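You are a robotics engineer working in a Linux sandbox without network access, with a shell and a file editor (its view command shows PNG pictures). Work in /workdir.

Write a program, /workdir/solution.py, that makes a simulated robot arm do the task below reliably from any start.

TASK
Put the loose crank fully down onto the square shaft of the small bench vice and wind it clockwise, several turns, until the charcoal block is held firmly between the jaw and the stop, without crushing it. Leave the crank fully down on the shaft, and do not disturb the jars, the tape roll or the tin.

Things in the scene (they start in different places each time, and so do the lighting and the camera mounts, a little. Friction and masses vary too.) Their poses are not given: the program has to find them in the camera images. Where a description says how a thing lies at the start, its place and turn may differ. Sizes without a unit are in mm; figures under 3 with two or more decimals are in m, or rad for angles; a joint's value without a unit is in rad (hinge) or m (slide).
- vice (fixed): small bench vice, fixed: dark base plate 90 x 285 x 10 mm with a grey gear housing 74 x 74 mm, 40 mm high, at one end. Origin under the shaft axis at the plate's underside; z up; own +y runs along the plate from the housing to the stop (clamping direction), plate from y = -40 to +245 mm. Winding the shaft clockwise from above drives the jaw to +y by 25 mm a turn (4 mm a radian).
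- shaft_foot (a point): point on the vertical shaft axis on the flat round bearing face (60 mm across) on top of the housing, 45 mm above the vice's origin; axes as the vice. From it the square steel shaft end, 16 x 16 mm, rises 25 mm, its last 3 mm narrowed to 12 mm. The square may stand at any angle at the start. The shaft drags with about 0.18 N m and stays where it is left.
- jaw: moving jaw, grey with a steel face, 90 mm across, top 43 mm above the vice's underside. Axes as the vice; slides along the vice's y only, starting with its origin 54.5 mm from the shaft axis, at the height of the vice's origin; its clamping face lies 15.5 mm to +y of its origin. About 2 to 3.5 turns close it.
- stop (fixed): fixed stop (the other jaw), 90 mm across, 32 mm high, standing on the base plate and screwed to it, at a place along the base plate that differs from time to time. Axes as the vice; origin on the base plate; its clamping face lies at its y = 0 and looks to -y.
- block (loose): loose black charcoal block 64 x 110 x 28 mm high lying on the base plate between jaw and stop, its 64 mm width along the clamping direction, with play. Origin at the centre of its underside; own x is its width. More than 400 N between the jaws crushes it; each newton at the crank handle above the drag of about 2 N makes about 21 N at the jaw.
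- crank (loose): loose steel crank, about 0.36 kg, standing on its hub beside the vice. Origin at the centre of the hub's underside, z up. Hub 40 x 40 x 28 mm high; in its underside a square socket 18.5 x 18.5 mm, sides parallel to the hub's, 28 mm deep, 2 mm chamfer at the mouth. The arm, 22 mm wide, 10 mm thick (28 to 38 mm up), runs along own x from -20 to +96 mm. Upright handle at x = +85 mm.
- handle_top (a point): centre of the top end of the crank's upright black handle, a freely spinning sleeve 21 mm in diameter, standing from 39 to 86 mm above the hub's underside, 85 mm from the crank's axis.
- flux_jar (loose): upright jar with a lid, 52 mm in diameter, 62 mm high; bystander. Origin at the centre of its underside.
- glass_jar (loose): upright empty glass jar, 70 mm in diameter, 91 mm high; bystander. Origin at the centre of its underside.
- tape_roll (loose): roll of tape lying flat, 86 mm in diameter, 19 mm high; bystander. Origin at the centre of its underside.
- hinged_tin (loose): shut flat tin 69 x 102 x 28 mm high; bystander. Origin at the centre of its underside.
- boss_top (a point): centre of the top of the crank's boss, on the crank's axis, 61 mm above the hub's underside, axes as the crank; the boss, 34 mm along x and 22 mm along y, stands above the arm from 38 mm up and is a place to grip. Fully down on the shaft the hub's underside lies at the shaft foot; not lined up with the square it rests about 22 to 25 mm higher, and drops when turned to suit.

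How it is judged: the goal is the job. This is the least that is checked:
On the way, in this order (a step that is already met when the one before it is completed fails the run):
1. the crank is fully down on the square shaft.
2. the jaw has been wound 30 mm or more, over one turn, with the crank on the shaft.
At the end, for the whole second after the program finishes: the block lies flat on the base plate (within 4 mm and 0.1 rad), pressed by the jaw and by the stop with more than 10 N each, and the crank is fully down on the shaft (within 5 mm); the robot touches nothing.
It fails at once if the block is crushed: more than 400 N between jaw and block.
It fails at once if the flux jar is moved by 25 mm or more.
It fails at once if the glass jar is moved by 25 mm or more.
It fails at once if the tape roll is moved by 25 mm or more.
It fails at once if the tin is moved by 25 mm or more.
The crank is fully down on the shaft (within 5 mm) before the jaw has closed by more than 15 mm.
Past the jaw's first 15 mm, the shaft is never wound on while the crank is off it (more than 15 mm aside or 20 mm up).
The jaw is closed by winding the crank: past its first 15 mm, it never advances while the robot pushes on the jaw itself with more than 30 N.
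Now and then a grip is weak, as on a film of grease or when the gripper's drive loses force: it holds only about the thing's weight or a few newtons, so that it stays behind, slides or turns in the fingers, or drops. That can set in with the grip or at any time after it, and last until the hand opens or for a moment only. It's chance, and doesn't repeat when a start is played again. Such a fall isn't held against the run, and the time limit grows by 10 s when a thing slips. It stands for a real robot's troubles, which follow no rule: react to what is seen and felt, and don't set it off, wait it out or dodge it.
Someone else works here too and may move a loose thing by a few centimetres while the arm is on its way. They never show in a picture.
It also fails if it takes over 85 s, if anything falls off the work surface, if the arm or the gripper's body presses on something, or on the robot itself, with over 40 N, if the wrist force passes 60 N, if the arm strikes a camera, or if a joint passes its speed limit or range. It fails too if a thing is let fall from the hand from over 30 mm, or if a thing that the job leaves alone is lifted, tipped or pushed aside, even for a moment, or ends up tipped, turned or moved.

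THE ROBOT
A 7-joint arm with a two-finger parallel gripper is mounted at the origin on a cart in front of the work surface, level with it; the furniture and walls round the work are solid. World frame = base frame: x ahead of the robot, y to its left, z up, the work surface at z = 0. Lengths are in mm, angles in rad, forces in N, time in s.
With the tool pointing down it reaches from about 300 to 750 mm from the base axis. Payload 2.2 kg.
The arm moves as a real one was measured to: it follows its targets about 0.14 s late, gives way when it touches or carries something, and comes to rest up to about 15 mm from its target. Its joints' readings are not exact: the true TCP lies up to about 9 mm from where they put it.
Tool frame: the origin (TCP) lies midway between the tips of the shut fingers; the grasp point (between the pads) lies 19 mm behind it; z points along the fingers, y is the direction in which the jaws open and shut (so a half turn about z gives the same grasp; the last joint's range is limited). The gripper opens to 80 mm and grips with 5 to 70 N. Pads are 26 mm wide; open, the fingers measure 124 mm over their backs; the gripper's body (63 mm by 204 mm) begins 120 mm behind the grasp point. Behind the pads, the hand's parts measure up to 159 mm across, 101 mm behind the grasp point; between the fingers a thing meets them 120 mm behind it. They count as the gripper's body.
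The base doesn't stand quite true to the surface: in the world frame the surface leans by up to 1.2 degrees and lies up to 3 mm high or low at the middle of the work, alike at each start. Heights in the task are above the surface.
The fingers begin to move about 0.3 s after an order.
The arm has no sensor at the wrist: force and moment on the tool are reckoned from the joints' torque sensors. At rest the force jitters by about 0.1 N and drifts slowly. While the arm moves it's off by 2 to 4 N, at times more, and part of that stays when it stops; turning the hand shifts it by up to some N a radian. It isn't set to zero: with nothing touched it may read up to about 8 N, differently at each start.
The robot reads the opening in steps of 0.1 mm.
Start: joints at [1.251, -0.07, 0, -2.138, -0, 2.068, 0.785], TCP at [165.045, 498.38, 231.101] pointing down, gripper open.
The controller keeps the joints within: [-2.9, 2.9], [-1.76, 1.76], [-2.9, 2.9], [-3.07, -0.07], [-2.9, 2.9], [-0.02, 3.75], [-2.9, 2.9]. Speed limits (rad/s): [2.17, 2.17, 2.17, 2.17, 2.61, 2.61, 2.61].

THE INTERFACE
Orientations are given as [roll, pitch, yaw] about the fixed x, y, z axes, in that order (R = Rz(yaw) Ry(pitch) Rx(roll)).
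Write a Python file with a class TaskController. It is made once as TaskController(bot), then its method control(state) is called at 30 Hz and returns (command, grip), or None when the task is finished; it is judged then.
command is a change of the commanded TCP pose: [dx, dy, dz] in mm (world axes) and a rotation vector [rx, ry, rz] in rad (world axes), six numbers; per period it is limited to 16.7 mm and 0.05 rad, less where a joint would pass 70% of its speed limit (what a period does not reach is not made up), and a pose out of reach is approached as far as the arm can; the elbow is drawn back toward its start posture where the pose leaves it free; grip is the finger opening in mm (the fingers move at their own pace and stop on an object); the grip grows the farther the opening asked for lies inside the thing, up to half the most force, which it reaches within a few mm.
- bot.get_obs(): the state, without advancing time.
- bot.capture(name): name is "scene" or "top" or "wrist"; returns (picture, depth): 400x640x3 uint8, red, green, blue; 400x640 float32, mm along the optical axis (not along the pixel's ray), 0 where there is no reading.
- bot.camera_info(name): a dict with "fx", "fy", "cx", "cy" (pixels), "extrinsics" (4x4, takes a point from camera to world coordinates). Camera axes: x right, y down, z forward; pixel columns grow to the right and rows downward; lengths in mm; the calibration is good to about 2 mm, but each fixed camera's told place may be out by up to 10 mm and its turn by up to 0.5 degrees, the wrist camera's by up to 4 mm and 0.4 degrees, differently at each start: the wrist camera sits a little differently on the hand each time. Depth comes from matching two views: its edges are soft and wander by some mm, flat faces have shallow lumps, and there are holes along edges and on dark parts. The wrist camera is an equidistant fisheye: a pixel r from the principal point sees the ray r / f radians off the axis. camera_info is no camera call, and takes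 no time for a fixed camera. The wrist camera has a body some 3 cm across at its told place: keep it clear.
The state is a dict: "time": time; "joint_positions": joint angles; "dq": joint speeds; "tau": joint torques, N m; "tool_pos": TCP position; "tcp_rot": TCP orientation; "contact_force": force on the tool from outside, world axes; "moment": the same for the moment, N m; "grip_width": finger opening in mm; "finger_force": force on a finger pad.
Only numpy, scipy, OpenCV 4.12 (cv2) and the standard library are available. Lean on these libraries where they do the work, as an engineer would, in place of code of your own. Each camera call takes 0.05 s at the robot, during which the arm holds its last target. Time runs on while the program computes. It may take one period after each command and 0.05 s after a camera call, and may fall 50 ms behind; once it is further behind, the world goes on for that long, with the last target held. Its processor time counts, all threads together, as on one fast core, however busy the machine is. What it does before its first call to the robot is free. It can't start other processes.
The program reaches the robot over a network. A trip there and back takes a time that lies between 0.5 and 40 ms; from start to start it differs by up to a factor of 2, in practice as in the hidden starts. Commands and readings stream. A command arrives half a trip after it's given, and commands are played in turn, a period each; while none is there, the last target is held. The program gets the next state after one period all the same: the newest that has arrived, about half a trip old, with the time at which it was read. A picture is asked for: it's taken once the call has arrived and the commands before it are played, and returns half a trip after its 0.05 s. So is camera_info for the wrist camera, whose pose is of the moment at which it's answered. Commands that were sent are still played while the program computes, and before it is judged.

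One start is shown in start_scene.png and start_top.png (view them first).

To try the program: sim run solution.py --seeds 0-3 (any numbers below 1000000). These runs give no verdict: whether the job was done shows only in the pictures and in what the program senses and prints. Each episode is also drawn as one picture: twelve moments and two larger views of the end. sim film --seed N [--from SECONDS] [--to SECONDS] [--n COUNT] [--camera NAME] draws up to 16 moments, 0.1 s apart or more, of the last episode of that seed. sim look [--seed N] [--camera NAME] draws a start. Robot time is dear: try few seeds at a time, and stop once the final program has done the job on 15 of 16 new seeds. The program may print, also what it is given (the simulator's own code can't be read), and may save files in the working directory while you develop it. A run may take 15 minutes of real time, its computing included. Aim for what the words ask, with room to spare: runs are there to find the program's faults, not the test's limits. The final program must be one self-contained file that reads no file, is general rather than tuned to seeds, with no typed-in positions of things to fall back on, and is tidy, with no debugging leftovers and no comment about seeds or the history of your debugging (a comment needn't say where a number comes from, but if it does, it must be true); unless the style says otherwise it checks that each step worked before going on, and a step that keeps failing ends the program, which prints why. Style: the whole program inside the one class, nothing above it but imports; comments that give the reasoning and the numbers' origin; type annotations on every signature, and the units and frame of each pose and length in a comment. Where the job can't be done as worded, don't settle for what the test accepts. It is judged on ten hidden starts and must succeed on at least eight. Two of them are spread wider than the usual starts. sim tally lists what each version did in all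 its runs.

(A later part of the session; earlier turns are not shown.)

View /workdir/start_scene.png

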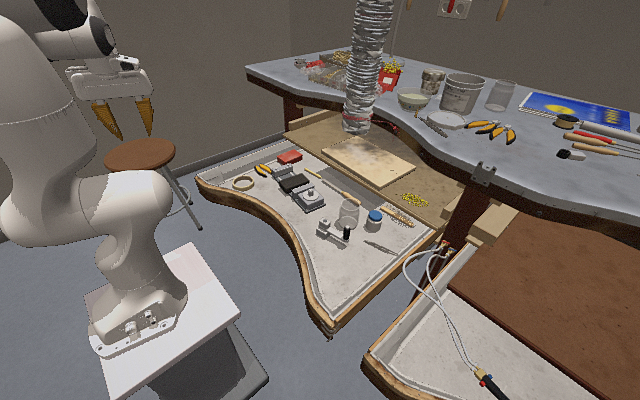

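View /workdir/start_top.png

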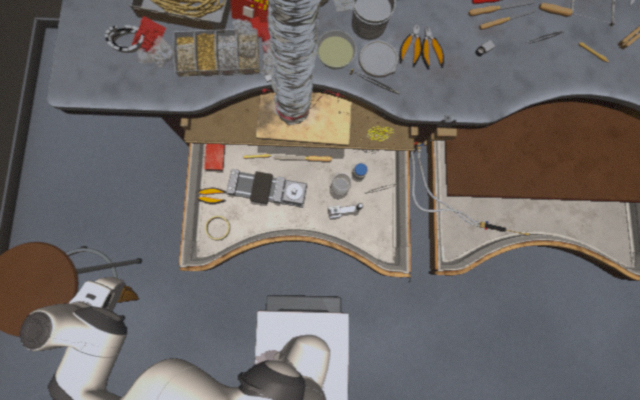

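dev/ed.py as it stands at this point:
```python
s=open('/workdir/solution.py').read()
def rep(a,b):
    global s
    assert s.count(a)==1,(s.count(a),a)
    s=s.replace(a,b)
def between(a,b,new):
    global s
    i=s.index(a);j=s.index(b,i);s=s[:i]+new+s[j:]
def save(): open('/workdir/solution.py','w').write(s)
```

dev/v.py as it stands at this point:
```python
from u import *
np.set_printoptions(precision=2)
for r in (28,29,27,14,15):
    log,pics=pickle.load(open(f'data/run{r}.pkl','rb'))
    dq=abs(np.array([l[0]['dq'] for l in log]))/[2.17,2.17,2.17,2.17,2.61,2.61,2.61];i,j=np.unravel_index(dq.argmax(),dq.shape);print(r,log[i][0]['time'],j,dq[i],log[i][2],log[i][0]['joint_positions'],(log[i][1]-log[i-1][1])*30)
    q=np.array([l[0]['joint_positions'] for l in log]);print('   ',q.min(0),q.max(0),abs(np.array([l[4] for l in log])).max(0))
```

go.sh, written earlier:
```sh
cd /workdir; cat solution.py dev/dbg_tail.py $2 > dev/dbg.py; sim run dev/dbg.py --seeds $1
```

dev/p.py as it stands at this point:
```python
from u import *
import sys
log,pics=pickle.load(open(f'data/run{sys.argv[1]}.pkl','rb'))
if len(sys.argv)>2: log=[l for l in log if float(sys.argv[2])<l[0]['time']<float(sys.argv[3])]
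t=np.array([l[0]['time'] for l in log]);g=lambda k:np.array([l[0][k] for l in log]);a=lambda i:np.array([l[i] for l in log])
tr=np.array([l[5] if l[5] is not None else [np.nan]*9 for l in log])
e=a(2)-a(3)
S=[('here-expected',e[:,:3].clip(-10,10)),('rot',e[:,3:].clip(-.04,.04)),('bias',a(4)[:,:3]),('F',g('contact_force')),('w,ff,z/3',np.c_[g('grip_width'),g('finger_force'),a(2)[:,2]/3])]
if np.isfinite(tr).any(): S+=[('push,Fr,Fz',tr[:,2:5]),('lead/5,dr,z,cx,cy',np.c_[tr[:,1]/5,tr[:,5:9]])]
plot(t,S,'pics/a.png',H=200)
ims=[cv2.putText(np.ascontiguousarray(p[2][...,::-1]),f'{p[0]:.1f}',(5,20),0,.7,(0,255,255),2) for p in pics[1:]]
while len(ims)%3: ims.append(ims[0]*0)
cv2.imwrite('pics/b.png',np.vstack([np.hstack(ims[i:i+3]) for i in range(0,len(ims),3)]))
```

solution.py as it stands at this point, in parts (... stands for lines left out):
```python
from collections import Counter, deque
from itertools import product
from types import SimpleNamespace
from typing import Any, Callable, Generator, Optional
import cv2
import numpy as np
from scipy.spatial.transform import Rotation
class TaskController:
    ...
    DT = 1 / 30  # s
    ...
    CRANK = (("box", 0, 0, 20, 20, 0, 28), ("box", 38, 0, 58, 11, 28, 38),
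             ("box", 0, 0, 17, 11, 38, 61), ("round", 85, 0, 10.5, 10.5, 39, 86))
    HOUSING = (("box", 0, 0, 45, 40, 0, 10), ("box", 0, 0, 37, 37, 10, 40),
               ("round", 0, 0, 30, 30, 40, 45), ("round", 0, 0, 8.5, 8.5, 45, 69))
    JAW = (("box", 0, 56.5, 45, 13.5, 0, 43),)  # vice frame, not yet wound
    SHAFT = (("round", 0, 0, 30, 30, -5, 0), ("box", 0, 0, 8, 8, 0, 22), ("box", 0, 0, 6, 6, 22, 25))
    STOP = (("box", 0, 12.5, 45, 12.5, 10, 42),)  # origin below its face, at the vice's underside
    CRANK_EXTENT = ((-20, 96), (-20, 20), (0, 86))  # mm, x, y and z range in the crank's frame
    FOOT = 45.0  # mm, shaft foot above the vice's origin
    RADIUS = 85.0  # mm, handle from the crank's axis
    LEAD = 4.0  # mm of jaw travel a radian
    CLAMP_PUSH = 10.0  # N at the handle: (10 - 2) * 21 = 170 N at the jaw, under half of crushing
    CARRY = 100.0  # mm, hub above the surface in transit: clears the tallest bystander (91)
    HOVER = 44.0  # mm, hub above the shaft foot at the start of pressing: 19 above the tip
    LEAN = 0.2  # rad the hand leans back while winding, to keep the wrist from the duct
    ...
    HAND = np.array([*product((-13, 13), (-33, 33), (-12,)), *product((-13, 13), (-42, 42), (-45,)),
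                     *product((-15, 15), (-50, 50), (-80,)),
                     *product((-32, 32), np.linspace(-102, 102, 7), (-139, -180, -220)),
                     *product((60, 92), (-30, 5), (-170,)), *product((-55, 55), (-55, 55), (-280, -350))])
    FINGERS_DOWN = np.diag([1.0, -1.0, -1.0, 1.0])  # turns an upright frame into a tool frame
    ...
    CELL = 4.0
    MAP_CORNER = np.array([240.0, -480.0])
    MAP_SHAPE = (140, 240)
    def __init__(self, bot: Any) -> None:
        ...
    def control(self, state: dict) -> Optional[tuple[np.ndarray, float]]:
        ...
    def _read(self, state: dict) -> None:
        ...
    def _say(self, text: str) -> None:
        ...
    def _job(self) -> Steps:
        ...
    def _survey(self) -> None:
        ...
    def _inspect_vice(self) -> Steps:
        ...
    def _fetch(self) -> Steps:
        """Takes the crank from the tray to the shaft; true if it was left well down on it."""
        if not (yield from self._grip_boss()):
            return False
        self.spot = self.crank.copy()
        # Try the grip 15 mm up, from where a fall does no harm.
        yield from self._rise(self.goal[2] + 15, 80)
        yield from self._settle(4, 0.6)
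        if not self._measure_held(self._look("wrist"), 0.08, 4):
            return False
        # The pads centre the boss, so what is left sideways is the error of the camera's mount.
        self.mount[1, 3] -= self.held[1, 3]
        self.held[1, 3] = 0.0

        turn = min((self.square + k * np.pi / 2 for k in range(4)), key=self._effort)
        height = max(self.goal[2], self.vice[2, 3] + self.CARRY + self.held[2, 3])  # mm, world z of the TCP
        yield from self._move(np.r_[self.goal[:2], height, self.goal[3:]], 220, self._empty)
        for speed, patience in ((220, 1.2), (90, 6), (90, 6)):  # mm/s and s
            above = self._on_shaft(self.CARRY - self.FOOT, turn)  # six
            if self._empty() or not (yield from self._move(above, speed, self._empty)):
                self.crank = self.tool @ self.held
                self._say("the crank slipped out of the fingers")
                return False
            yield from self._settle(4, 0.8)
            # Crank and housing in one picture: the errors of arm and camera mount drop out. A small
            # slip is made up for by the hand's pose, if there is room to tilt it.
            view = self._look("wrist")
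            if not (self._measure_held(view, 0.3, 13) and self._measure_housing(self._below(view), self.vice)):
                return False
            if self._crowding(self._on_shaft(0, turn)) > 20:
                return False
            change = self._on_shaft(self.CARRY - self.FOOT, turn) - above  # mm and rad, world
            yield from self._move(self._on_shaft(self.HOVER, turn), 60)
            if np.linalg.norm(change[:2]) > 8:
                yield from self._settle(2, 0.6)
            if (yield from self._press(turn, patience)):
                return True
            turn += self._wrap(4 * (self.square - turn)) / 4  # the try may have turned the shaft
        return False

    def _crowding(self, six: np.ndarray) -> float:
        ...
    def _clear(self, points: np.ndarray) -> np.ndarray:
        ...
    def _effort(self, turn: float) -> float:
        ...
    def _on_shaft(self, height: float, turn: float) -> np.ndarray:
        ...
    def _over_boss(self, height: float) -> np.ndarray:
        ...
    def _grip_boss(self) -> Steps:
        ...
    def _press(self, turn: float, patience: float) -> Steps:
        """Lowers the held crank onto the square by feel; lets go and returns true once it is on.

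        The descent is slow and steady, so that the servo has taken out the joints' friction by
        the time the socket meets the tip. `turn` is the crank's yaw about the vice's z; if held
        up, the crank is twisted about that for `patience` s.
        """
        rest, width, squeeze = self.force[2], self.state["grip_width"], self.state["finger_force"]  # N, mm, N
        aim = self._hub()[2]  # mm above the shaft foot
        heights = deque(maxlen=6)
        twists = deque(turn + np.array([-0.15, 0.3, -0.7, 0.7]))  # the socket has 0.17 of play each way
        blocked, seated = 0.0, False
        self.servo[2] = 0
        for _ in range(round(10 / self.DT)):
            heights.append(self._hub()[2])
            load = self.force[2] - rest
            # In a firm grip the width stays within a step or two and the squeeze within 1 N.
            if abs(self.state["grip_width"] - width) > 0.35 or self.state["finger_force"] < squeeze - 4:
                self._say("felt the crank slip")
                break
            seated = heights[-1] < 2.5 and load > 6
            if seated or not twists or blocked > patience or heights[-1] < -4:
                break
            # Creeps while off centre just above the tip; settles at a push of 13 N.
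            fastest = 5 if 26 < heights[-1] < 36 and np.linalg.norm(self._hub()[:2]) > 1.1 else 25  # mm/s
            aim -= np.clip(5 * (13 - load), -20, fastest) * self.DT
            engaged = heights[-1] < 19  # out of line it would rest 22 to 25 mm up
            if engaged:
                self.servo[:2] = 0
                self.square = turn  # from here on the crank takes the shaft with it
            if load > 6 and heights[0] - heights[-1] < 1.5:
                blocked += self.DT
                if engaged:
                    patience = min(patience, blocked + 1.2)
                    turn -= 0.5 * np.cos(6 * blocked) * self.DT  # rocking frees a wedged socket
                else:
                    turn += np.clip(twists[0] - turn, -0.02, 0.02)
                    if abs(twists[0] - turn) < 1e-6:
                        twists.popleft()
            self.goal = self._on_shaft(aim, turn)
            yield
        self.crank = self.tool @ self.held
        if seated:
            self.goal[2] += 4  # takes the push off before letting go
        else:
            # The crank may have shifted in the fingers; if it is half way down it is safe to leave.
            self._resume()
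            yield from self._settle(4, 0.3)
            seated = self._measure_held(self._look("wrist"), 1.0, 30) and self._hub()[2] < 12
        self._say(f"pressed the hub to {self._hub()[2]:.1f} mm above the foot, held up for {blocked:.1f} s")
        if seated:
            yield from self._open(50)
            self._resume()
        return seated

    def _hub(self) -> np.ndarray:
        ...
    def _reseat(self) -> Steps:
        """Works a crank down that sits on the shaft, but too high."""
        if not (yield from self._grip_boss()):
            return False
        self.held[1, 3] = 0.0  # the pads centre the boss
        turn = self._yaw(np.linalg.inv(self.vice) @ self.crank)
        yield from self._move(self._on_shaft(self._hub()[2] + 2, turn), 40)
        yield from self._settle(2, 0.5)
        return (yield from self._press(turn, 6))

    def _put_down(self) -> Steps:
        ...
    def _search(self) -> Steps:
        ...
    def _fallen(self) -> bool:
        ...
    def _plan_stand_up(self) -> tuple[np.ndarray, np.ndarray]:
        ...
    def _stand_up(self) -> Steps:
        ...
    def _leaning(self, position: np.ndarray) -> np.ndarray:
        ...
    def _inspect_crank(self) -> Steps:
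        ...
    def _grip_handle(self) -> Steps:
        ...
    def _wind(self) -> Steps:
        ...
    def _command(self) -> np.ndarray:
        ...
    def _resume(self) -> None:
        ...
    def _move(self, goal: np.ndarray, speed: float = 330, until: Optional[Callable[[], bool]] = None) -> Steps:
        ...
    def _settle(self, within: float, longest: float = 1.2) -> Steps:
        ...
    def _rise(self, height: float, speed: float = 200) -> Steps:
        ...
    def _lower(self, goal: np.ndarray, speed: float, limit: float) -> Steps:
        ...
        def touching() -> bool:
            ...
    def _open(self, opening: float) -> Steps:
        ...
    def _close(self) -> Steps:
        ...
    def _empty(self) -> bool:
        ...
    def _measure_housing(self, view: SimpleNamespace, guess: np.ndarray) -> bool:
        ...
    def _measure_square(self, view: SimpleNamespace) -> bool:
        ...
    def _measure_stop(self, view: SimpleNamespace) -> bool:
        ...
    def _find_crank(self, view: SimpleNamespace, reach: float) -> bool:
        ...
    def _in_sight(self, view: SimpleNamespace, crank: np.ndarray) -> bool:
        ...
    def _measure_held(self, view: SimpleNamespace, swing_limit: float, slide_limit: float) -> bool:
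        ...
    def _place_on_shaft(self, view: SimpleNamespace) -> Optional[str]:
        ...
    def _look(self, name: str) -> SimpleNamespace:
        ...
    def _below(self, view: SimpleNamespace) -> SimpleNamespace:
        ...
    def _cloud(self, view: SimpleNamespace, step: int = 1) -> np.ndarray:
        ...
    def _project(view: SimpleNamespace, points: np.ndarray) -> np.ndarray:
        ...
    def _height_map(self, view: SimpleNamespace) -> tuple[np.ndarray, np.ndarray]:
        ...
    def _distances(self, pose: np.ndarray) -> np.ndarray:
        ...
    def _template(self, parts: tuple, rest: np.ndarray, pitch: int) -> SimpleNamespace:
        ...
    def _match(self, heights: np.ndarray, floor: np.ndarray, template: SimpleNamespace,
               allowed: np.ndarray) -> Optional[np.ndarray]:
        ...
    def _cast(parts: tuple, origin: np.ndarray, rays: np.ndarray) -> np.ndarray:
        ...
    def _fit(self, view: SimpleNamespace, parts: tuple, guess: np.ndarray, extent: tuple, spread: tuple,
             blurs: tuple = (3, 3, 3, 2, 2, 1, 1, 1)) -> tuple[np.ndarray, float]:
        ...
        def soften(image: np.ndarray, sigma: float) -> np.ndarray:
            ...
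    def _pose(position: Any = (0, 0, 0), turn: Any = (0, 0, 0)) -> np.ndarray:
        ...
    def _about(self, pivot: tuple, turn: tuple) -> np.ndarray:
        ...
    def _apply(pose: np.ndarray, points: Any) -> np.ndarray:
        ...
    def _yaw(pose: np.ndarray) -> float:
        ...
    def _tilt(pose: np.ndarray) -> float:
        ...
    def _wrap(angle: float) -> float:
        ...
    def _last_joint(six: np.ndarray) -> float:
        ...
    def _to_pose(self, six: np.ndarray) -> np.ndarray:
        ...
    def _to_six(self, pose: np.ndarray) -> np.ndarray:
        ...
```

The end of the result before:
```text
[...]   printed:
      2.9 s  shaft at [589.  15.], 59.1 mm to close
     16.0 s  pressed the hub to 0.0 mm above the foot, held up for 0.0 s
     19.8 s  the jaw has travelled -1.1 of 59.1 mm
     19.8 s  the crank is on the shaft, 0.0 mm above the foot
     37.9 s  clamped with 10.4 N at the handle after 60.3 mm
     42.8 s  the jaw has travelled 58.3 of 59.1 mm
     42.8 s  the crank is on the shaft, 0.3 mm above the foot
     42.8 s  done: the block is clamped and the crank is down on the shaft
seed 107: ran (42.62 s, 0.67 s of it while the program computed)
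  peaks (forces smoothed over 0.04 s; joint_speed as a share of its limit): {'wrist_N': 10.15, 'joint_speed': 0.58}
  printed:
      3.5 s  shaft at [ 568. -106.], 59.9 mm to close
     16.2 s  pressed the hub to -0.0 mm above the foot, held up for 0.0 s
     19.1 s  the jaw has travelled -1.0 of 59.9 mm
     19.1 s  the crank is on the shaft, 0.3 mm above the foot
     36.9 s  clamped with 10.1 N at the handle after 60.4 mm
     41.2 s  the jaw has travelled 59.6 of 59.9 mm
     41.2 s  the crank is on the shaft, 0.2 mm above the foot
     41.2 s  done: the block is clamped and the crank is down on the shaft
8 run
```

```bash
cd /workdir; cat > dev/pr.py <<'E'
_B2=TaskController
class TaskController(_B2):
    def _measure_housing(s,v,g):
        r=super()._measure_housing(v,g);print('   housing',s.state['time'],s.vice[:3,3].round(2),round(s._yaw(s.vice),3),s.state['joint_positions'][[0,2]].round(3),s.held[:3,3].round(2));return r
    def _press(s,turn,pat):
        g=super()._press(turn,pat);k=0
        while True:
            try: next(g)
            except StopIteration as e:
                if e.value: s.job=iter(())
                return e.value
            k+=1
            if k%5==0 and 17<s._hub()[2]<36: print(s._hub().round(1),s.force.round(0),s.state['joint_positions'][2].round(2),end=' | ' if k%15 else '\n')
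            yield
E
(bash dev/go.sh 101-101 dev/pr.py; bash dev/go.sh 103-104 dev/pr.py)|grep -v drawn
```

```text
seed 101: ran (22.64 s, 0.46 s of it while the program computed)
  peaks (forces smoothed over 0.04 s; joint_speed as a share of its limit): {'wrist_N': 9.82, 'joint_speed': 0.34}
  printed:
       housing 2.75 [554.52  45.39   5.69] -0.068 [ 0.491 -0.342] [0. 0. 0.]
      2.8 s  shaft at [555.  45.], 81.5 mm to close
       housing 12.7333 [554.57  40.48   5.32] -0.07 [-0.057  0.147] [ 4.940e+00 -3.000e-02  3.466e+01]
    [-1.1 -1.2 35.9] [ 7. -4. -5.] 0.1 | [-0.5 -1.3 32.6] [ 8. -3. -5.] 0.09 | [-0.5  0.5 30.2] [ 7. -3. -4.] 0.09
    [ 0.4  0.  27.4] [ 6. -4. -3.] 0.08 | [ 0.9 -1.  23.4] [ 6. -3. -3.] 0.08 | [ 1.9 -0.3 22.4] [ 5. -4.  1.] 0.08
    [ 1.9 -0.2 22.3] [ 5. -4.  4.] 0.07 | [ 2.  -0.2 22.2] [ 6. -5.  6.] 0.06 | [ 1.9  0.1 22.1] [ 6. -5.  5.] 0.06
    [ 2.1  0.6 22. ] [ 6. -3.  6.] 0.06 | [ 2.   1.2 22. ] [ 6. -2.  7.] 0.06 | [ 1.7  1.6 21.9] [ 6. -2.  8.] 0.06
    [ 1.4  2.  21.8] [ 5. -3.  9.] 0.06 | [ 1.5  1.6 21.8] [ 6. -2.  8.] 0.05 | [ 1.   0.4 21.9] [ 7. -2.  5.] 0.05
     16.4 s  pressed the hub to 22.0 mm above the foot, held up for 1.2 s
       housing 17.6167 [554.25  41.12   5.56] -0.069 [0.049 0.034] [ 5.36 -0.   34.56]
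    [-1.5  0.7 35.5] [ 7. -3. -4.] 0.02 | [-0.5  0.5 31.5] [ 6. -4. -6.] 0.02
    [ 0.4  0.5 28.6] [ 6. -3. -4.] 0.02 | [ 1.   0.3 25.2] [ 7. -4. -4.] 0.02 | [ 1.5 -0.1 21.5] [ 7. -3. -5.] 0.02
    [ 1.6  0.1 17.7] [ 7. -3. -3.] 0.02 |  20.7 s  pressed the hub to 0.2 mm above the foot, held up for 0.0 s
    log 30
1 run
seed 103: ran (24.57 s, 0.6 s of it while the program computed)
  peaks (forces smoothed over 0.04 s; joint_speed as a share of its limit): {'wrist_N': 10.03, 'joint_speed': 0.6}; upsets: ['crank was moved 18 mm at 3.7 s']
  printed:
       housing 2.775 [536.89  15.03   4.69] 0.101 [ 0.48  -0.366] [0. 0. 0.]
      2.8 s  shaft at [537.  15.], 58.6 mm to close
       housing 14.0667 [538.7   11.28   4.11] 0.107 [-0.129  0.171] [-3.09  0.12 35.57]
    [-0.2 -0.8 34.7] [-1.  1. -2.] 0.11 | [ 0.8  0.7 30.7] [ 0.  2. -2.] 0.1
    [ 1.4  0.9 27.7] [ 2.  1. -1.] 0.1 | [ 1.5 -0.5 26.5] [ 1.  1. -2.] 0.09 | [ 1.7 -0.3 26.4] [ 1.  1. -1.] 0.08
    [ 1.   0.6 25.2] [ 1.  1. -1.] 0.08 | [-0.2 -0.3 23. ] [ 1.  1. -1.] 0.08 | [ 0.2 -0.8 22.4] [-1.  1.  2.] 0.07
    [ 0.2 -0.8 22.2] [-1.  0.  4.] 0.07 | [ 0.2 -0.9 22.1] [-2.  1.  6.] 0.06 | [ 0.4 -0.9 21.9] [-1.  0.  8.] 0.05
    [ 0.8 -0.8 21.8] [1. 1. 9.] 0.05 | [ 1.5 -0.8 21.8] [-0.  3. 11.] 0.05 | [ 1.9 -0.7 21.8] [-1.  2. 12.] 0.05
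    [ 2.2 -0.4 21.8] [ 1.  3. 12.] 0.05 | [ 2.   0.2 21.8] [ 1.  4. 11.] 0.05 | [-1.  -0.3 21.9] [1. 3. 6.] 0.05
     18.3 s  pressed the hub to 22.1 mm above the foot, held up for 1.2 s
       housing 19.6667 [538.83  11.68   4.77] 0.105 [-0.004  0.036] [-3.19  0.08 35.54]
    [-1.3 -0.1 33.9] [ 0.  2. -1.] 0.03 | [-0.7  0.3 30.7] [ 1.  2. -2.] 0.03
    [ 0.3  0.6 28.4] [ 1.  0. -3.] 0.03 | [ 0.6 -0.  24.9] [-0.  1. -3.] 0.03 | [ 1.2 -0.2 21. ] [ 0.  0. -2.] 0.03
    [ 1.2  0.4 17.2] [-2.  1. -2.] 0.02 |  22.7 s  pressed the hub to -0.3 mm above the foot, held up for 0.0 s
    log 32
seed 104: ran (23.82 s, 0.48 s of it while the program computed)
  peaks (forces smoothed over 0.04 s; joint_speed as a share of its limit): {'wrist_N': 11.93, 'joint_speed': 0.33}
  printed:
       housing 2.8667 [546.84 -25.59   6.76] -0.112 [ 0.4   -0.378] [0. 0. 0.]
      2.9 s  shaft at [547. -26.], 75.3 mm to close
       housing 13.4333 [546.73 -31.39   6.44] -0.103 [-0.186  0.149] [ 4.54 -0.08 36.11]
    [-0.8 -0.5 32.8] [-3. -4. -2.] 0.09 | [-0.5  0.7 29.4] [-3. -3. -2.] 0.09
    [ 0.4  0.3 25.7] [-3. -3. -2.] 0.08 | [ 0.9 -0.7 21.7] [-3. -3.  2.] 0.08 | [ 2.  -0.3 21.9] [-2. -3.  2.] 0.07
    [ 2.  -0.3 21.7] [-2. -2.  4.] 0.07 | [ 2.1 -0.5 21.6] [-3. -2.  7.] 0.07 | [ 2.2 -1.2 21.5] [-4. -2.  9.] 0.06
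    [ 2.  -1.2 21.4] [-5. -1. 11.] 0.05 | [ 2.2 -0.9 21.4] [-4. -2. 10.] 0.05 | [ 2.3 -0.4 21.4] [-3. -2. 10.] 0.05
    [ 2.2  0.3 21.2] [-2. -2. 11.] 0.05 | [ 1.9  1.  21.1] [-2. -2. 13.] 0.05 | [ 1.8  0.5 21.3] [-0. -2. 11.] 0.05
    [-1.1 -0.9 21.4] [-1. -1.  5.] 0.05 |  17.2 s  pressed the hub to 21.5 mm above the foot, held up for 1.2 s
       housing 18.75 [546.9  -30.01   6.8 ] -0.112 [-0.075  0.031] [ 4.64  0.05 36.03]
    [-1.3  1.4 34.2] [-2. -2. -3.] 0.02 | [-0.6  0.3 30.6] [-2. -2. -2.] 0.02
    [ 0.3 -0.2 28.8] [-2. -2. -2.] 0.02 | [ 0.7  0.3 25.9] [-3. -2. -2.] 0.02 | [ 1.1  0.1 21.9] [-2. -2. -2.] 0.02
    [ 1.5 -0.3 17.9] [-3. -3. -2.] 0.02 |  21.9 s  pressed the hub to -0.3 mm above the foot, held up for 0.0 s
    log 31
2 run
```

```bash
cd /workdir; cat > dev/e9.py <<'E'
from ed import *
between("            # Creeps while off centre","        self.crank = self.tool @ self.held\n        if seated",'''            engaged = heights[-1] < 19.5  # out of line it would rest 22 to 25 mm up
            if engaged:
                self.servo[:2] = 0
                self.square = turn  # from here on the crank takes the shaft with it
            # Creeps while off centre just above the tip; the push stays light until the socket is on.
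            fastest = 5 if 26 < heights[-1] < 36 and np.linalg.norm(self._hub()[:2]) > 1.1 else 25  # mm/s
            aim -= np.clip(5 * ((13 if engaged else 9) - load), -20, fastest) * self.DT
            if load > 4.5 and heights[0] - heights[-1] < 1.0:
                blocked += self.DT
                if engaged:
                    patience = min(patience, blocked + 1.2)
                    turn -= 0.5 * np.cos(6 * blocked) * self.DT  # rocking frees a wedged socket
                elif blocked > 2:
                    turn += np.clip(twists[0] - turn, -0.02, 0.02)
                    if abs(twists[0] - turn) < 1e-6:
                        twists.popleft()
            self.goal = self._on_shaft(aim, turn)
            if not engaged:
                # The square has 1.25 mm of play a side and its tip 3.25, so a small stir finds the way in.
                self.goal[:2] += min(8 * blocked, 2 + blocked, 4) * np.array([np.sin(5 * blocked), np.sin(8 * blocked)])
            yield
''')
rep('''if held
        up, the crank is twisted about that for `patience` s.''','''if held
        up, the crank is stirred, and later twisted too, for `patience` s in all.''')
rep("((220, 1.2), (90, 6), (90, 6))","((220, 2), (90, 7), (90, 7))")
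rep("self._press(turn, 6)","self._press(turn, 7)")
rep("for _ in range(round(10 / self.DT)):","for _ in range(round((patience + 6) / self.DT)):")
save()
E
python3 dev/e9.py; awk 'length>120{print FNR": "length}' solution.py; (bash dev/go.sh 101-101 dev/pr.py; bash dev/go.sh 103-104 dev/pr.py)|grep -v drawn
```

```text
seed 101: ran (18.86 s, 0.38 s of it while the program computed)
  peaks (forces smoothed over 0.04 s; joint_speed as a share of its limit): {'wrist_N': 5.61, 'joint_speed': 0.35}
  printed:
       housing 2.7583 [554.57  45.43   5.7 ] -0.064 [ 0.491 -0.342] [0. 0. 0.]
      2.8 s  shaft at [555.  45.], 81.4 mm to close
       housing 12.7 [554.49  40.45   5.32] -0.067 [-0.057  0.148] [ 4.97  0.04 34.76]
    [-1.1 -1.5 36. ] [ 6. -4. -5.] 0.1 | [-0.5 -1.7 32.7] [ 7. -3. -5.] 0.1 | [-0.7  0.5 30.4] [ 7. -3. -5.] 0.09
    [ 0.3  0.4 28.1] [ 6. -4. -4.] 0.09 | [ 0.7 -0.7 24.3] [ 6. -3. -4.] 0.08 | [ 1.6 -0.  22.2] [ 5. -4.  0.] 0.08
    [ 1.8  0.2 22.2] [ 4. -4.  3.] 0.07 | [ 1.8  0.3 22.2] [ 5. -5.  4.] 0.07 | [ 1.8  0.5 22.2] [ 5. -5.  4.] 0.07
    [ 1.8  0.2 22.1] [ 5. -4.  4.] 0.06 | [ 1.7  0.2 22.1] [ 5. -3.  4.] 0.06 | [ 1.5  0.5 22. ] [ 6. -4.  6.] 0.06
    [ 1.   1.3 21.7] [ 6. -4.  3.] 0.05 |  17.0 s  pressed the hub to 0.6 mm above the foot, held up for 1.3 s
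    log 33
1 run
seed 103: ran (19.89 s, 0.74 s of it while the program computed)
  peaks (forces smoothed over 0.04 s; joint_speed as a share of its limit): {'wrist_N': 6.93, 'joint_speed': 0.6}; upsets: ['crank was moved 18 mm at 3.7 s']
  printed:
       housing 2.7583 [536.91  15.05   4.67] 0.097 [ 0.48  -0.366] [0. 0. 0.]
      2.8 s  shaft at [537.  15.], 58.6 mm to close
       housing 14.3333 [538.8   11.41   4.24] 0.104 [-0.128  0.17 ] [-3.66  0.23 33.82]
    [-0.1 -1.2 34.8] [ 2.  2. -1.] 0.11 | [ 0.8  0.2 31.5] [ 1.  1. -2.] 0.1
    [ 1.5  0.4 29.2] [ 1.  1. -2.] 0.1 | [ 1.4 -1.  27.6] [ 0.  2. -2.] 0.09 | [ 1.6 -0.7 27.2] [ 0.  1. -1.] 0.09
    [ 0.9  0.2 26.1] [ 0.  1. -1.] 0.08 | [-0.1 -0.7 24.5] [-1.  1.  0.] 0.08 | [-0.6 -0.9 22.1] [-1.  0.  1.] 0.07
    [ 0.3 -0.5 22.1] [-1.  0.  2.] 0.07 | [ 0.3 -0.5 22. ] [-1. -0.  4.] 0.07 | [ 0.3 -0.3 21.8] [-1. -0.  5.] 0.07
    [-0.4  1.5 19. ] [-1.  0.  1.] 0.06 |  18.0 s  pressed the hub to 0.3 mm above the foot, held up for 0.4 s
    log 34
seed 104: ran (28.8 s, 0.35 s of it while the program computed)
  peaks (forces smoothed over 0.04 s; joint_speed as a share of its limit): {'wrist_N': 8.31, 'joint_speed': 0.33}
  printed:
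       housing 2.8417 [546.83 -25.72   6.78] -0.107 [ 0.4   -0.378] [0. 0. 0.]
      2.8 s  shaft at [547. -26.], 75.7 mm to close
     10.1 s  the crank has swung 0.05 rad and slid 14 mm in the fingers
     13.3 s  found the crank at [ 425. -287.    9.], tilted by 0.02
       housing 21.7833 [546.64 -31.64   6.52] -0.108 [-0.202  0.166] [ 2.37  0.14 33.77]
    [-1.3 -0.9 35.4] [-2. -2. -2.] 0.11 | [-0.9 -1.1 32.7] [-2. -3. -3.] 0.1 | [-0.8  0.8 30.8] [-2. -2. -2.] 0.1
    [-0.1  0.1 28.7] [-3. -2. -2.] 0.09 | [ 0.4 -1.2 25.5] [-2. -3. -4.] 0.09 | [ 0.8  0.  21.8] [-3. -3. -0.] 0.08
    [ 2.   0.4 21.7] [-3. -3.  4.] 0.08 | [ 2.   0.4 21.7] [-4. -3.  5.] 0.08 | [ 1.9  0.4 21.6] [-3. -4.  6.] 0.07
    [ 2.   0.1 21.5] [-3. -3.  7.] 0.07 | [ 2.1 -1.9 21.5] [-1. -2.  8.] 0.06 | [ 2.1 -2.2 21.4] [-2. -3.  8.] 0.06
    [ 2.  -1.7 21.4] [-3. -4. 10.] 0.06 | [ 2.  -1.3 21.4] [-3. -5. 10.] 0.06 | [ 1.9 -1.5 21.3] [-4. -2.  9.] 0.06
    [ 1.9 -1.6 21.3] [-3. -1.  9.] 0.05 | [ 1.5 -0.9 21.5] [-2. -3.  7.] 0.05 | [-0.9  3.2 20.1] [-2. -4.  0.] 0.05
     26.9 s  pressed the hub to -0.2 mm above the foot, held up for 2.0 s
    log 35
2 run
```

```bash
cd /workdir; cat > dev/e10.py <<'E'
from ed import *
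rep('''            aim -= np.clip(5 * ((13 if engaged else 9) - load), -20, fastest) * self.DT
''','''            descent = np.clip(5 * ((13 if engaged else 9) - load), -20, fastest) * self.DT  # mm
            aim -= descent
            if load > 3 and heights[-1] < 26 and not engaged:
                # Pressing down makes the arm give way outward, so the command is drawn in with it.
                self.bias[:2] -= 0.7 * descent * self.here[:2] / np.linalg.norm(self.here[:2])
''')
rep("((220, 2), (90, 7), (90, 7))","((220, 2.5), (90, 7), (90, 7))")
save()
E
python3 dev/e10.py; (bash dev/go.sh 101-101 dev/pr.py; bash dev/go.sh 103-104 dev/pr.py)|grep -v drawn
```

```text
seed 101: ran (19.02 s, 0.38 s of it while the program computed)
  peaks (forces smoothed over 0.04 s; joint_speed as a share of its limit): {'wrist_N': 5.61, 'joint_speed': 0.35}
  printed:
       housing 2.7583 [554.57  45.43   5.7 ] -0.064 [ 0.491 -0.342] [0. 0. 0.]
      2.8 s  shaft at [555.  45.], 81.4 mm to close
       housing 12.7 [554.49  40.45   5.32] -0.067 [-0.057  0.148] [ 4.97  0.04 34.76]
    [-1.1 -1.5 36. ] [ 6. -4. -5.] 0.1 | [-0.5 -1.7 32.7] [ 7. -3. -5.] 0.1 | [-0.7  0.5 30.4] [ 7. -3. -5.] 0.09
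    [ 0.3  0.4 28.1] [ 6. -4. -4.] 0.09 | [ 0.7 -0.7 24.3] [ 6. -3. -4.] 0.08 | [ 1.6 -0.  22.2] [ 5. -4.  1.] 0.08
    [ 1.8  0.2 22.1] [ 4. -4.  4.] 0.07 | [ 1.8  0.4 22.1] [ 5. -5.  5.] 0.07 | [ 1.8  0.4 22.1] [ 5. -5.  6.] 0.07
    [ 1.8  0.1 22. ] [ 4. -4.  5.] 0.06 | [ 1.7  0.1 22. ] [ 5. -3.  6.] 0.06 | [ 1.6  0.4 22. ] [ 5. -4.  6.] 0.06
    [ 1.3  1.7 22. ] [ 6. -5.  5.] 0.05 | [-3.4  2.1 18.3] [ 9. -4. -3.] 0.05 |  17.1 s  pressed the hub to 0.7 mm above the foot, held up for 1.3 s
    log 36
1 run
seed 103: ran (19.77 s, 0.59 s of it while the program computed)
  peaks (forces smoothed over 0.04 s; joint_speed as a share of its limit): {'wrist_N': 5.54, 'joint_speed': 0.6}; upsets: ['crank was moved 18 mm at 3.7 s']
  printed:
       housing 2.7833 [536.86  15.07   4.67] 0.103 [ 0.48  -0.366] [0. 0. 0.]
      2.8 s  shaft at [537.  15.], 58.8 mm to close
       housing 14.25 [538.74  10.86   4.3 ] 0.106 [-0.121  0.158] [-2.79  0.09 36.3 ]
    [-0.5 -0.6 35.1] [ 0.  1. -2.] 0.1 | [ 0.5  1.1 31. ] [ 2.  1. -2.] 0.1
    [ 1.   0.5 28. ] [ 1.  1. -2.] 0.09 | [ 1.3 -0.7 27. ] [ 0.  1. -1.] 0.08 | [ 1.5  0.2 26.3] [ 0.  1. -1.] 0.08
    [ 1.3  0.5 25.7] [ 0.  1. -1.] 0.08 | [ 0.2 -0.7 23.4] [-0.  0. -1.] 0.07 | [ 0.6 -0.7 22.2] [-1.  0.  3.] 0.07
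    [ 0.7 -0.5 22. ] [-1. -0.  4.] 0.06 | [ 0.7  0.1 22. ] [-1. -1.  4.] 0.06 | [-1.1  1.5 18.7] [1. 1. 0.] 0.06
     17.9 s  pressed the hub to 0.2 mm above the foot, held up for 0.4 s
    log 38
seed 104: ran (18.16 s, 0.43 s of it while the program computed)
  peaks (forces smoothed over 0.04 s; joint_speed as a share of its limit): {'wrist_N': 5.64, 'joint_speed': 0.33}
  printed:
       housing 2.8917 [546.84 -25.6    6.78] -0.107 [ 0.4   -0.378] [0. 0. 0.]
      2.9 s  shaft at [547. -26.], 75.7 mm to close
       housing 13.3333 [546.86 -31.05   6.46] -0.103 [-0.188  0.148] [ 3.96 -0.12 36.38]
    [-1.4 -0.4 35.9] [-2. -3. -2.] 0.1 | [-1.  -0.6 33.3] [-2. -3. -2.] 0.09 | [-0.8  0.4 31. ] [-3. -4. -1.] 0.09
    [ 0.1  0.3 28. ] [-3. -3. -1.] 0.08 | [ 0.5 -0.5 23.8] [-2. -2. -1.] 0.08 | [ 0.5  0.1 19.8] [-2. -3. -2.] 0.07
     16.3 s  pressed the hub to -0.1 mm above the foot, held up for 0.0 s
    log 37
2 run
```

```bash
cd /workdir; cat > dev/e11.py <<'E'
from ed import *
between("            descent = np.clip(5","            if load > 4.5",'''            aim -= np.clip(5 * ((13 if engaged else 9) - load), -20, fastest) * self.DT
''')
rep("        blocked, seated = 0.0, False\n","        blocked, seated = 0.0, False  # s for which the crank has been held up\n")
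save()
E
python3 dev/e11.py; awk 'length>120{print FNR": "length}' solution.py; sim run solution.py --seeds 200-207 > f1.txt; grep -vE "is on the shaft|printed|jaw has travelled -|shaft at" f1.txt
```

```text
seed 200: ran (46.7 s, 0.59 s of it while the program computed)
  peaks (forces smoothed over 0.04 s; joint_speed as a share of its limit): {'wrist_N': 10.95, 'joint_speed': 0.51}
     15.3 s  pressed the hub to -0.2 mm above the foot, held up for 0.1 s
     40.7 s  clamped with 10.1 N at the handle after 71.7 mm
     45.3 s  the jaw has travelled 70.0 of 70.5 mm
     45.3 s  done: the block is clamped and the crank is down on the shaft
seed 201: ran (46.63 s, 0.64 s of it while the program computed)
  peaks (forces smoothed over 0.04 s; joint_speed as a share of its limit): {'wrist_N': 11.95, 'joint_speed': 0.52}
     17.3 s  pressed the hub to 0.5 mm above the foot, held up for 0.1 s
     40.5 s  clamped with 10.2 N at the handle after 63.2 mm
     45.2 s  the jaw has travelled 62.0 of 62.7 mm
     45.2 s  done: the block is clamped and the crank is down on the shaft
seed 202: ran (46.92 s, 0.57 s of it while the program computed)
  peaks (forces smoothed over 0.04 s; joint_speed as a share of its limit): {'wrist_N': 11.2, 'joint_speed': 0.51}
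     16.6 s  pressed the hub to 0.2 mm above the foot, held up for 1.5 s
     40.9 s  clamped with 10.0 N at the handle after 69.0 mm
     45.5 s  the jaw has travelled 67.6 of 67.9 mm
     45.5 s  done: the block is clamped and the crank is down on the shaft
seed 203: ran (49.47 s, 0.58 s of it while the program computed)
  peaks (forces smoothed over 0.04 s; joint_speed as a share of its limit): {'wrist_N': 12.15, 'joint_speed': 0.51}; upsets: ['crank was moved 23 mm at 4.0 s']
     16.1 s  pressed the hub to -0.3 mm above the foot, held up for 0.1 s
     42.9 s  clamped with 10.4 N at the handle after 79.5 mm
     48.0 s  the jaw has travelled 77.7 of 78.1 mm
     48.0 s  done: the block is clamped and the crank is down on the shaft
seed 204: ran (43.92 s, 0.72 s of it while the program computed)
  peaks (forces smoothed over 0.04 s; joint_speed as a share of its limit): {'wrist_N': 9.08, 'joint_speed': 0.51}
     15.8 s  pressed the hub to 0.4 mm above the foot, held up for 0.1 s
     37.5 s  clamped with 10.0 N at the handle after 62.4 mm
     42.5 s  the jaw has travelled 61.5 of 61.9 mm
     42.5 s  done: the block is clamped and the crank is down on the shaft
seed 205: ran (45.28 s, 1.02 s of it while the program computed)
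  peaks (forces smoothed over 0.04 s; joint_speed as a share of its limit): {'wrist_N': 12.41, 'joint_speed': 0.6}; upsets: ['crank was moved 21 mm at 4.1 s']
     18.7 s  pressed the hub to 0.6 mm above the foot, held up for 2.0 s
     38.9 s  clamped with 10.3 N at the handle after 60.6 mm
     43.9 s  the jaw has travelled 59.0 of 60.5 mm
     43.9 s  done: the block is clamped and the crank is down on the shaft
seed 206: ran (51.79 s, 0.7 s of it while the program computed)
  peaks (forces smoothed over 0.04 s; joint_speed as a share of its limit): {'wrist_N': 10.02, 'joint_speed': 0.51}; upsets: ['crank was moved 22 mm at 4.5 s']
     19.6 s  pressed the hub to 21.9 mm above the foot, held up for 2.5 s
     24.0 s  pressed the hub to 0.4 mm above the foot, held up for 0.1 s
     45.3 s  clamped with 10.1 N at the handle after 59.6 mm
     50.4 s  the jaw has travelled 58.2 of 59.3 mm
     50.4 s  done: the block is clamped and the crank is down on the shaft
seed 207: ran (48.21 s, 0.58 s of it while the program computed)
  peaks (forces smoothed over 0.04 s; joint_speed as a share of its limit): {'wrist_N': 11.82, 'joint_speed': 0.51}; upsets: ['crank was moved 16 mm at 2.0 s']
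     16.6 s  pressed the hub to -0.1 mm above the foot, held up for 0.1 s
     41.7 s  clamped with 10.1 N at the handle after 69.5 mm
     46.8 s  the jaw has travelled 67.8 of 68.1 mm
     46.8 s  done: the block is clamped and the crank is down on the shaft
seed 200 drawn, picture: /workdir/pics/film_65_200.png
seed 201 drawn, picture: /workdir/pics/film_65_201.png
seed 202 drawn, picture: /workdir/pics/film_65_202.png
seed 203 drawn, picture: /workdir/pics/film_65_203.png
seed 204 drawn, picture: /workdir/pics/film_65_204.png
seed 205 drawn, picture: /workdir/pics/film_65_205.png
seed 206 drawn, picture: /workdir/pics/film_65_206.png
seed 207 drawn, picture: /workdir/pics/film_65_207.png
8 run
```

```bash
cd /workdir; sim run solution.py --seeds 208-215 > f2.txt; grep -vE "is on the shaft|printed|jaw has travelled -|shaft at" f2.txt; cat f1.txt f2.txt | grep "is on the shaft" | awk '{print $9}' | sort -n | sed -n '1p;$p'; sim tally | tail -4; cat > dev/v.py <<'E'
import cv2,glob,numpy as np
ims=[]
for s in range(200,216):
    im=cv2.imread(glob.glob(f'pics/film_*_{s}.png')[0]);ims.append(cv2.putText(im[715:935,100:560].copy(),str(s),(5,20),0,.7,(0,255,255),2))
cv2.imwrite('pics/a.png',np.vstack([np.hstack(ims[i:i+4]) for i in range(0,16,4)]))
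E
python3 dev/v.py
```

View /workdir/pics/a.png

```text
seed 208: ran (47.79 s, 0.87 s of it while the program computed)
  peaks (forces smoothed over 0.04 s; joint_speed as a share of its limit): {'wrist_N': 12.4, 'joint_speed': 0.51}
     16.0 s  pressed the hub to 0.7 mm above the foot, held up for 0.0 s
     42.0 s  clamped with 10.3 N at the handle after 78.2 mm
     46.4 s  the jaw has travelled 76.6 of 76.2 mm
     46.4 s  done: the block is clamped and the crank is down on the shaft
seed 209: ran (48.84 s, 0.67 s of it while the program computed)
  peaks (forces smoothed over 0.04 s; joint_speed as a share of its limit): {'wrist_N': 11.44, 'joint_speed': 0.51}
     16.3 s  pressed the hub to -0.1 mm above the foot, held up for 0.1 s
     42.8 s  clamped with 10.3 N at the handle after 76.4 mm
     47.4 s  the jaw has travelled 75.3 of 75.2 mm
     47.4 s  done: the block is clamped and the crank is down on the shaft
seed 210: ran (52.59 s, 0.74 s of it while the program computed)
  peaks (forces smoothed over 0.04 s; joint_speed as a share of its limit): {'wrist_N': 12.22, 'joint_speed': 0.48}; upsets: ['crank was moved 23 mm at 4.2 s']
     16.6 s  felt the crank slip
     16.7 s  pressed the hub to 23.2 mm above the foot, held up for 0.0 s
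     21.9 s  pressed the hub to -0.1 mm above the foot, held up for 0.2 s
     46.2 s  clamped with 10.2 N at the handle after 72.4 mm
     51.1 s  the jaw has travelled 70.6 of 71.1 mm
     51.1 s  done: the block is clamped and the crank is down on the shaft
seed 211: ran (54.92 s, 0.85 s of it while the program computed)
  peaks (forces smoothed over 0.04 s; joint_speed as a share of its limit): {'wrist_N': 10.49, 'joint_speed': 0.56}; upsets: ['crank was moved 22 mm at 2.3 s']
     18.7 s  pressed the hub to 15.5 mm above the foot, held up for 2.5 s
     22.6 s  pressed the hub to 0.3 mm above the foot, held up for 0.1 s
     49.2 s  clamped with 10.0 N at the handle after 83.4 mm
     53.5 s  the jaw has travelled 82.6 of 83.1 mm
     53.5 s  done: the block is clamped and the crank is down on the shaft
seed 212: ran (43.25 s, 0.61 s of it while the program computed)
  peaks (forces smoothed over 0.04 s; joint_speed as a share of its limit): {'wrist_N': 12.42, 'joint_speed': 0.51}
     15.2 s  pressed the hub to 0.1 mm above the foot, held up for 0.1 s
     37.1 s  clamped with 10.1 N at the handle after 60.4 mm
     41.8 s  the jaw has travelled 59.3 of 60.0 mm
     41.8 s  done: the block is clamped and the crank is down on the shaft
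seed 213: ran (47.81 s, 0.63 s of it while the program computed)
  peaks (forces smoothed over 0.04 s; joint_speed as a share of its limit): {'wrist_N': 11.4, 'joint_speed': 0.58}
     16.9 s  pressed the hub to 0.6 mm above the foot, held up for 1.1 s
     41.9 s  clamped with 10.0 N at the handle after 79.4 mm
     46.4 s  the jaw has travelled 78.1 of 78.1 mm
     46.4 s  done: the block is clamped and the crank is down on the shaft
seed 214: ran (50.78 s, 0.68 s of it while the program computed)
  peaks (forces smoothed over 0.04 s; joint_speed as a share of its limit): {'wrist_N': 10.9, 'joint_speed': 0.51}; upsets: ['crank was moved 24 mm at 2.2 s']
     17.4 s  pressed the hub to -0.1 mm above the foot, held up for 0.2 s
     44.4 s  clamped with 10.4 N at the handle after 79.0 mm
     49.3 s  the jaw has travelled 77.5 of 78.1 mm
     49.3 s  done: the block is clamped and the crank is down on the shaft
seed 215: ran (43.14 s, 0.63 s of it while the program computed)
  peaks (forces smoothed over 0.04 s; joint_speed as a share of its limit): {'wrist_N': 11.97, 'joint_speed': 0.5}; upsets: ['crank was moved 25 mm at 2.3 s']
     16.5 s  pressed the hub to 0.8 mm above the foot, held up for 0.0 s
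     37.0 s  clamped with 10.1 N at the handle after 59.1 mm
     41.7 s  the jaw has travelled 57.7 of 59.1 mm
     41.7 s  done: the block is clamped and the crank is down on the shaft
seed 208 drawn, picture: /workdir/pics/film_73_208.png
seed 209 drawn, picture: /workdir/pics/film_73_209.png
seed 210 drawn, picture: /workdir/pics/film_73_210.png
seed 211 drawn, picture: /workdir/pics/film_73_211.png
seed 212 drawn, picture: /workdir/pics/film_73_212.png
seed 213 drawn, picture: /workdir/pics/film_73_213.png
seed 214 drawn, picture: /workdir/pics/film_73_214.png
seed 215 drawn, picture: /workdir/pics/film_73_215.png
8 run
-0.1
0.7
version 16, dev/dbg.py: 3 runs, on seeds 101,103-104; peak wrist force 12 N, highest fall 0 mm, largest shift of a thing to be left alone 0 mm
version 17, dev/dbg.py: 3 runs, on seeds 101,103-104; peak wrist force 8 N, highest fall 0 mm, largest shift of a thing to be left alone 0 mm
version 18, dev/dbg.py: 3 runs, on seeds 101,103-104; peak wrist force 6 N, highest fall 0 mm, largest shift of a thing to be left alone 0 mm
version 19, solution.py as it stands: 16 runs, on seeds 200-215; peak wrist force 12 N, highest fall 0 mm, largest shift of a thing to be left alone 2 mm
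```

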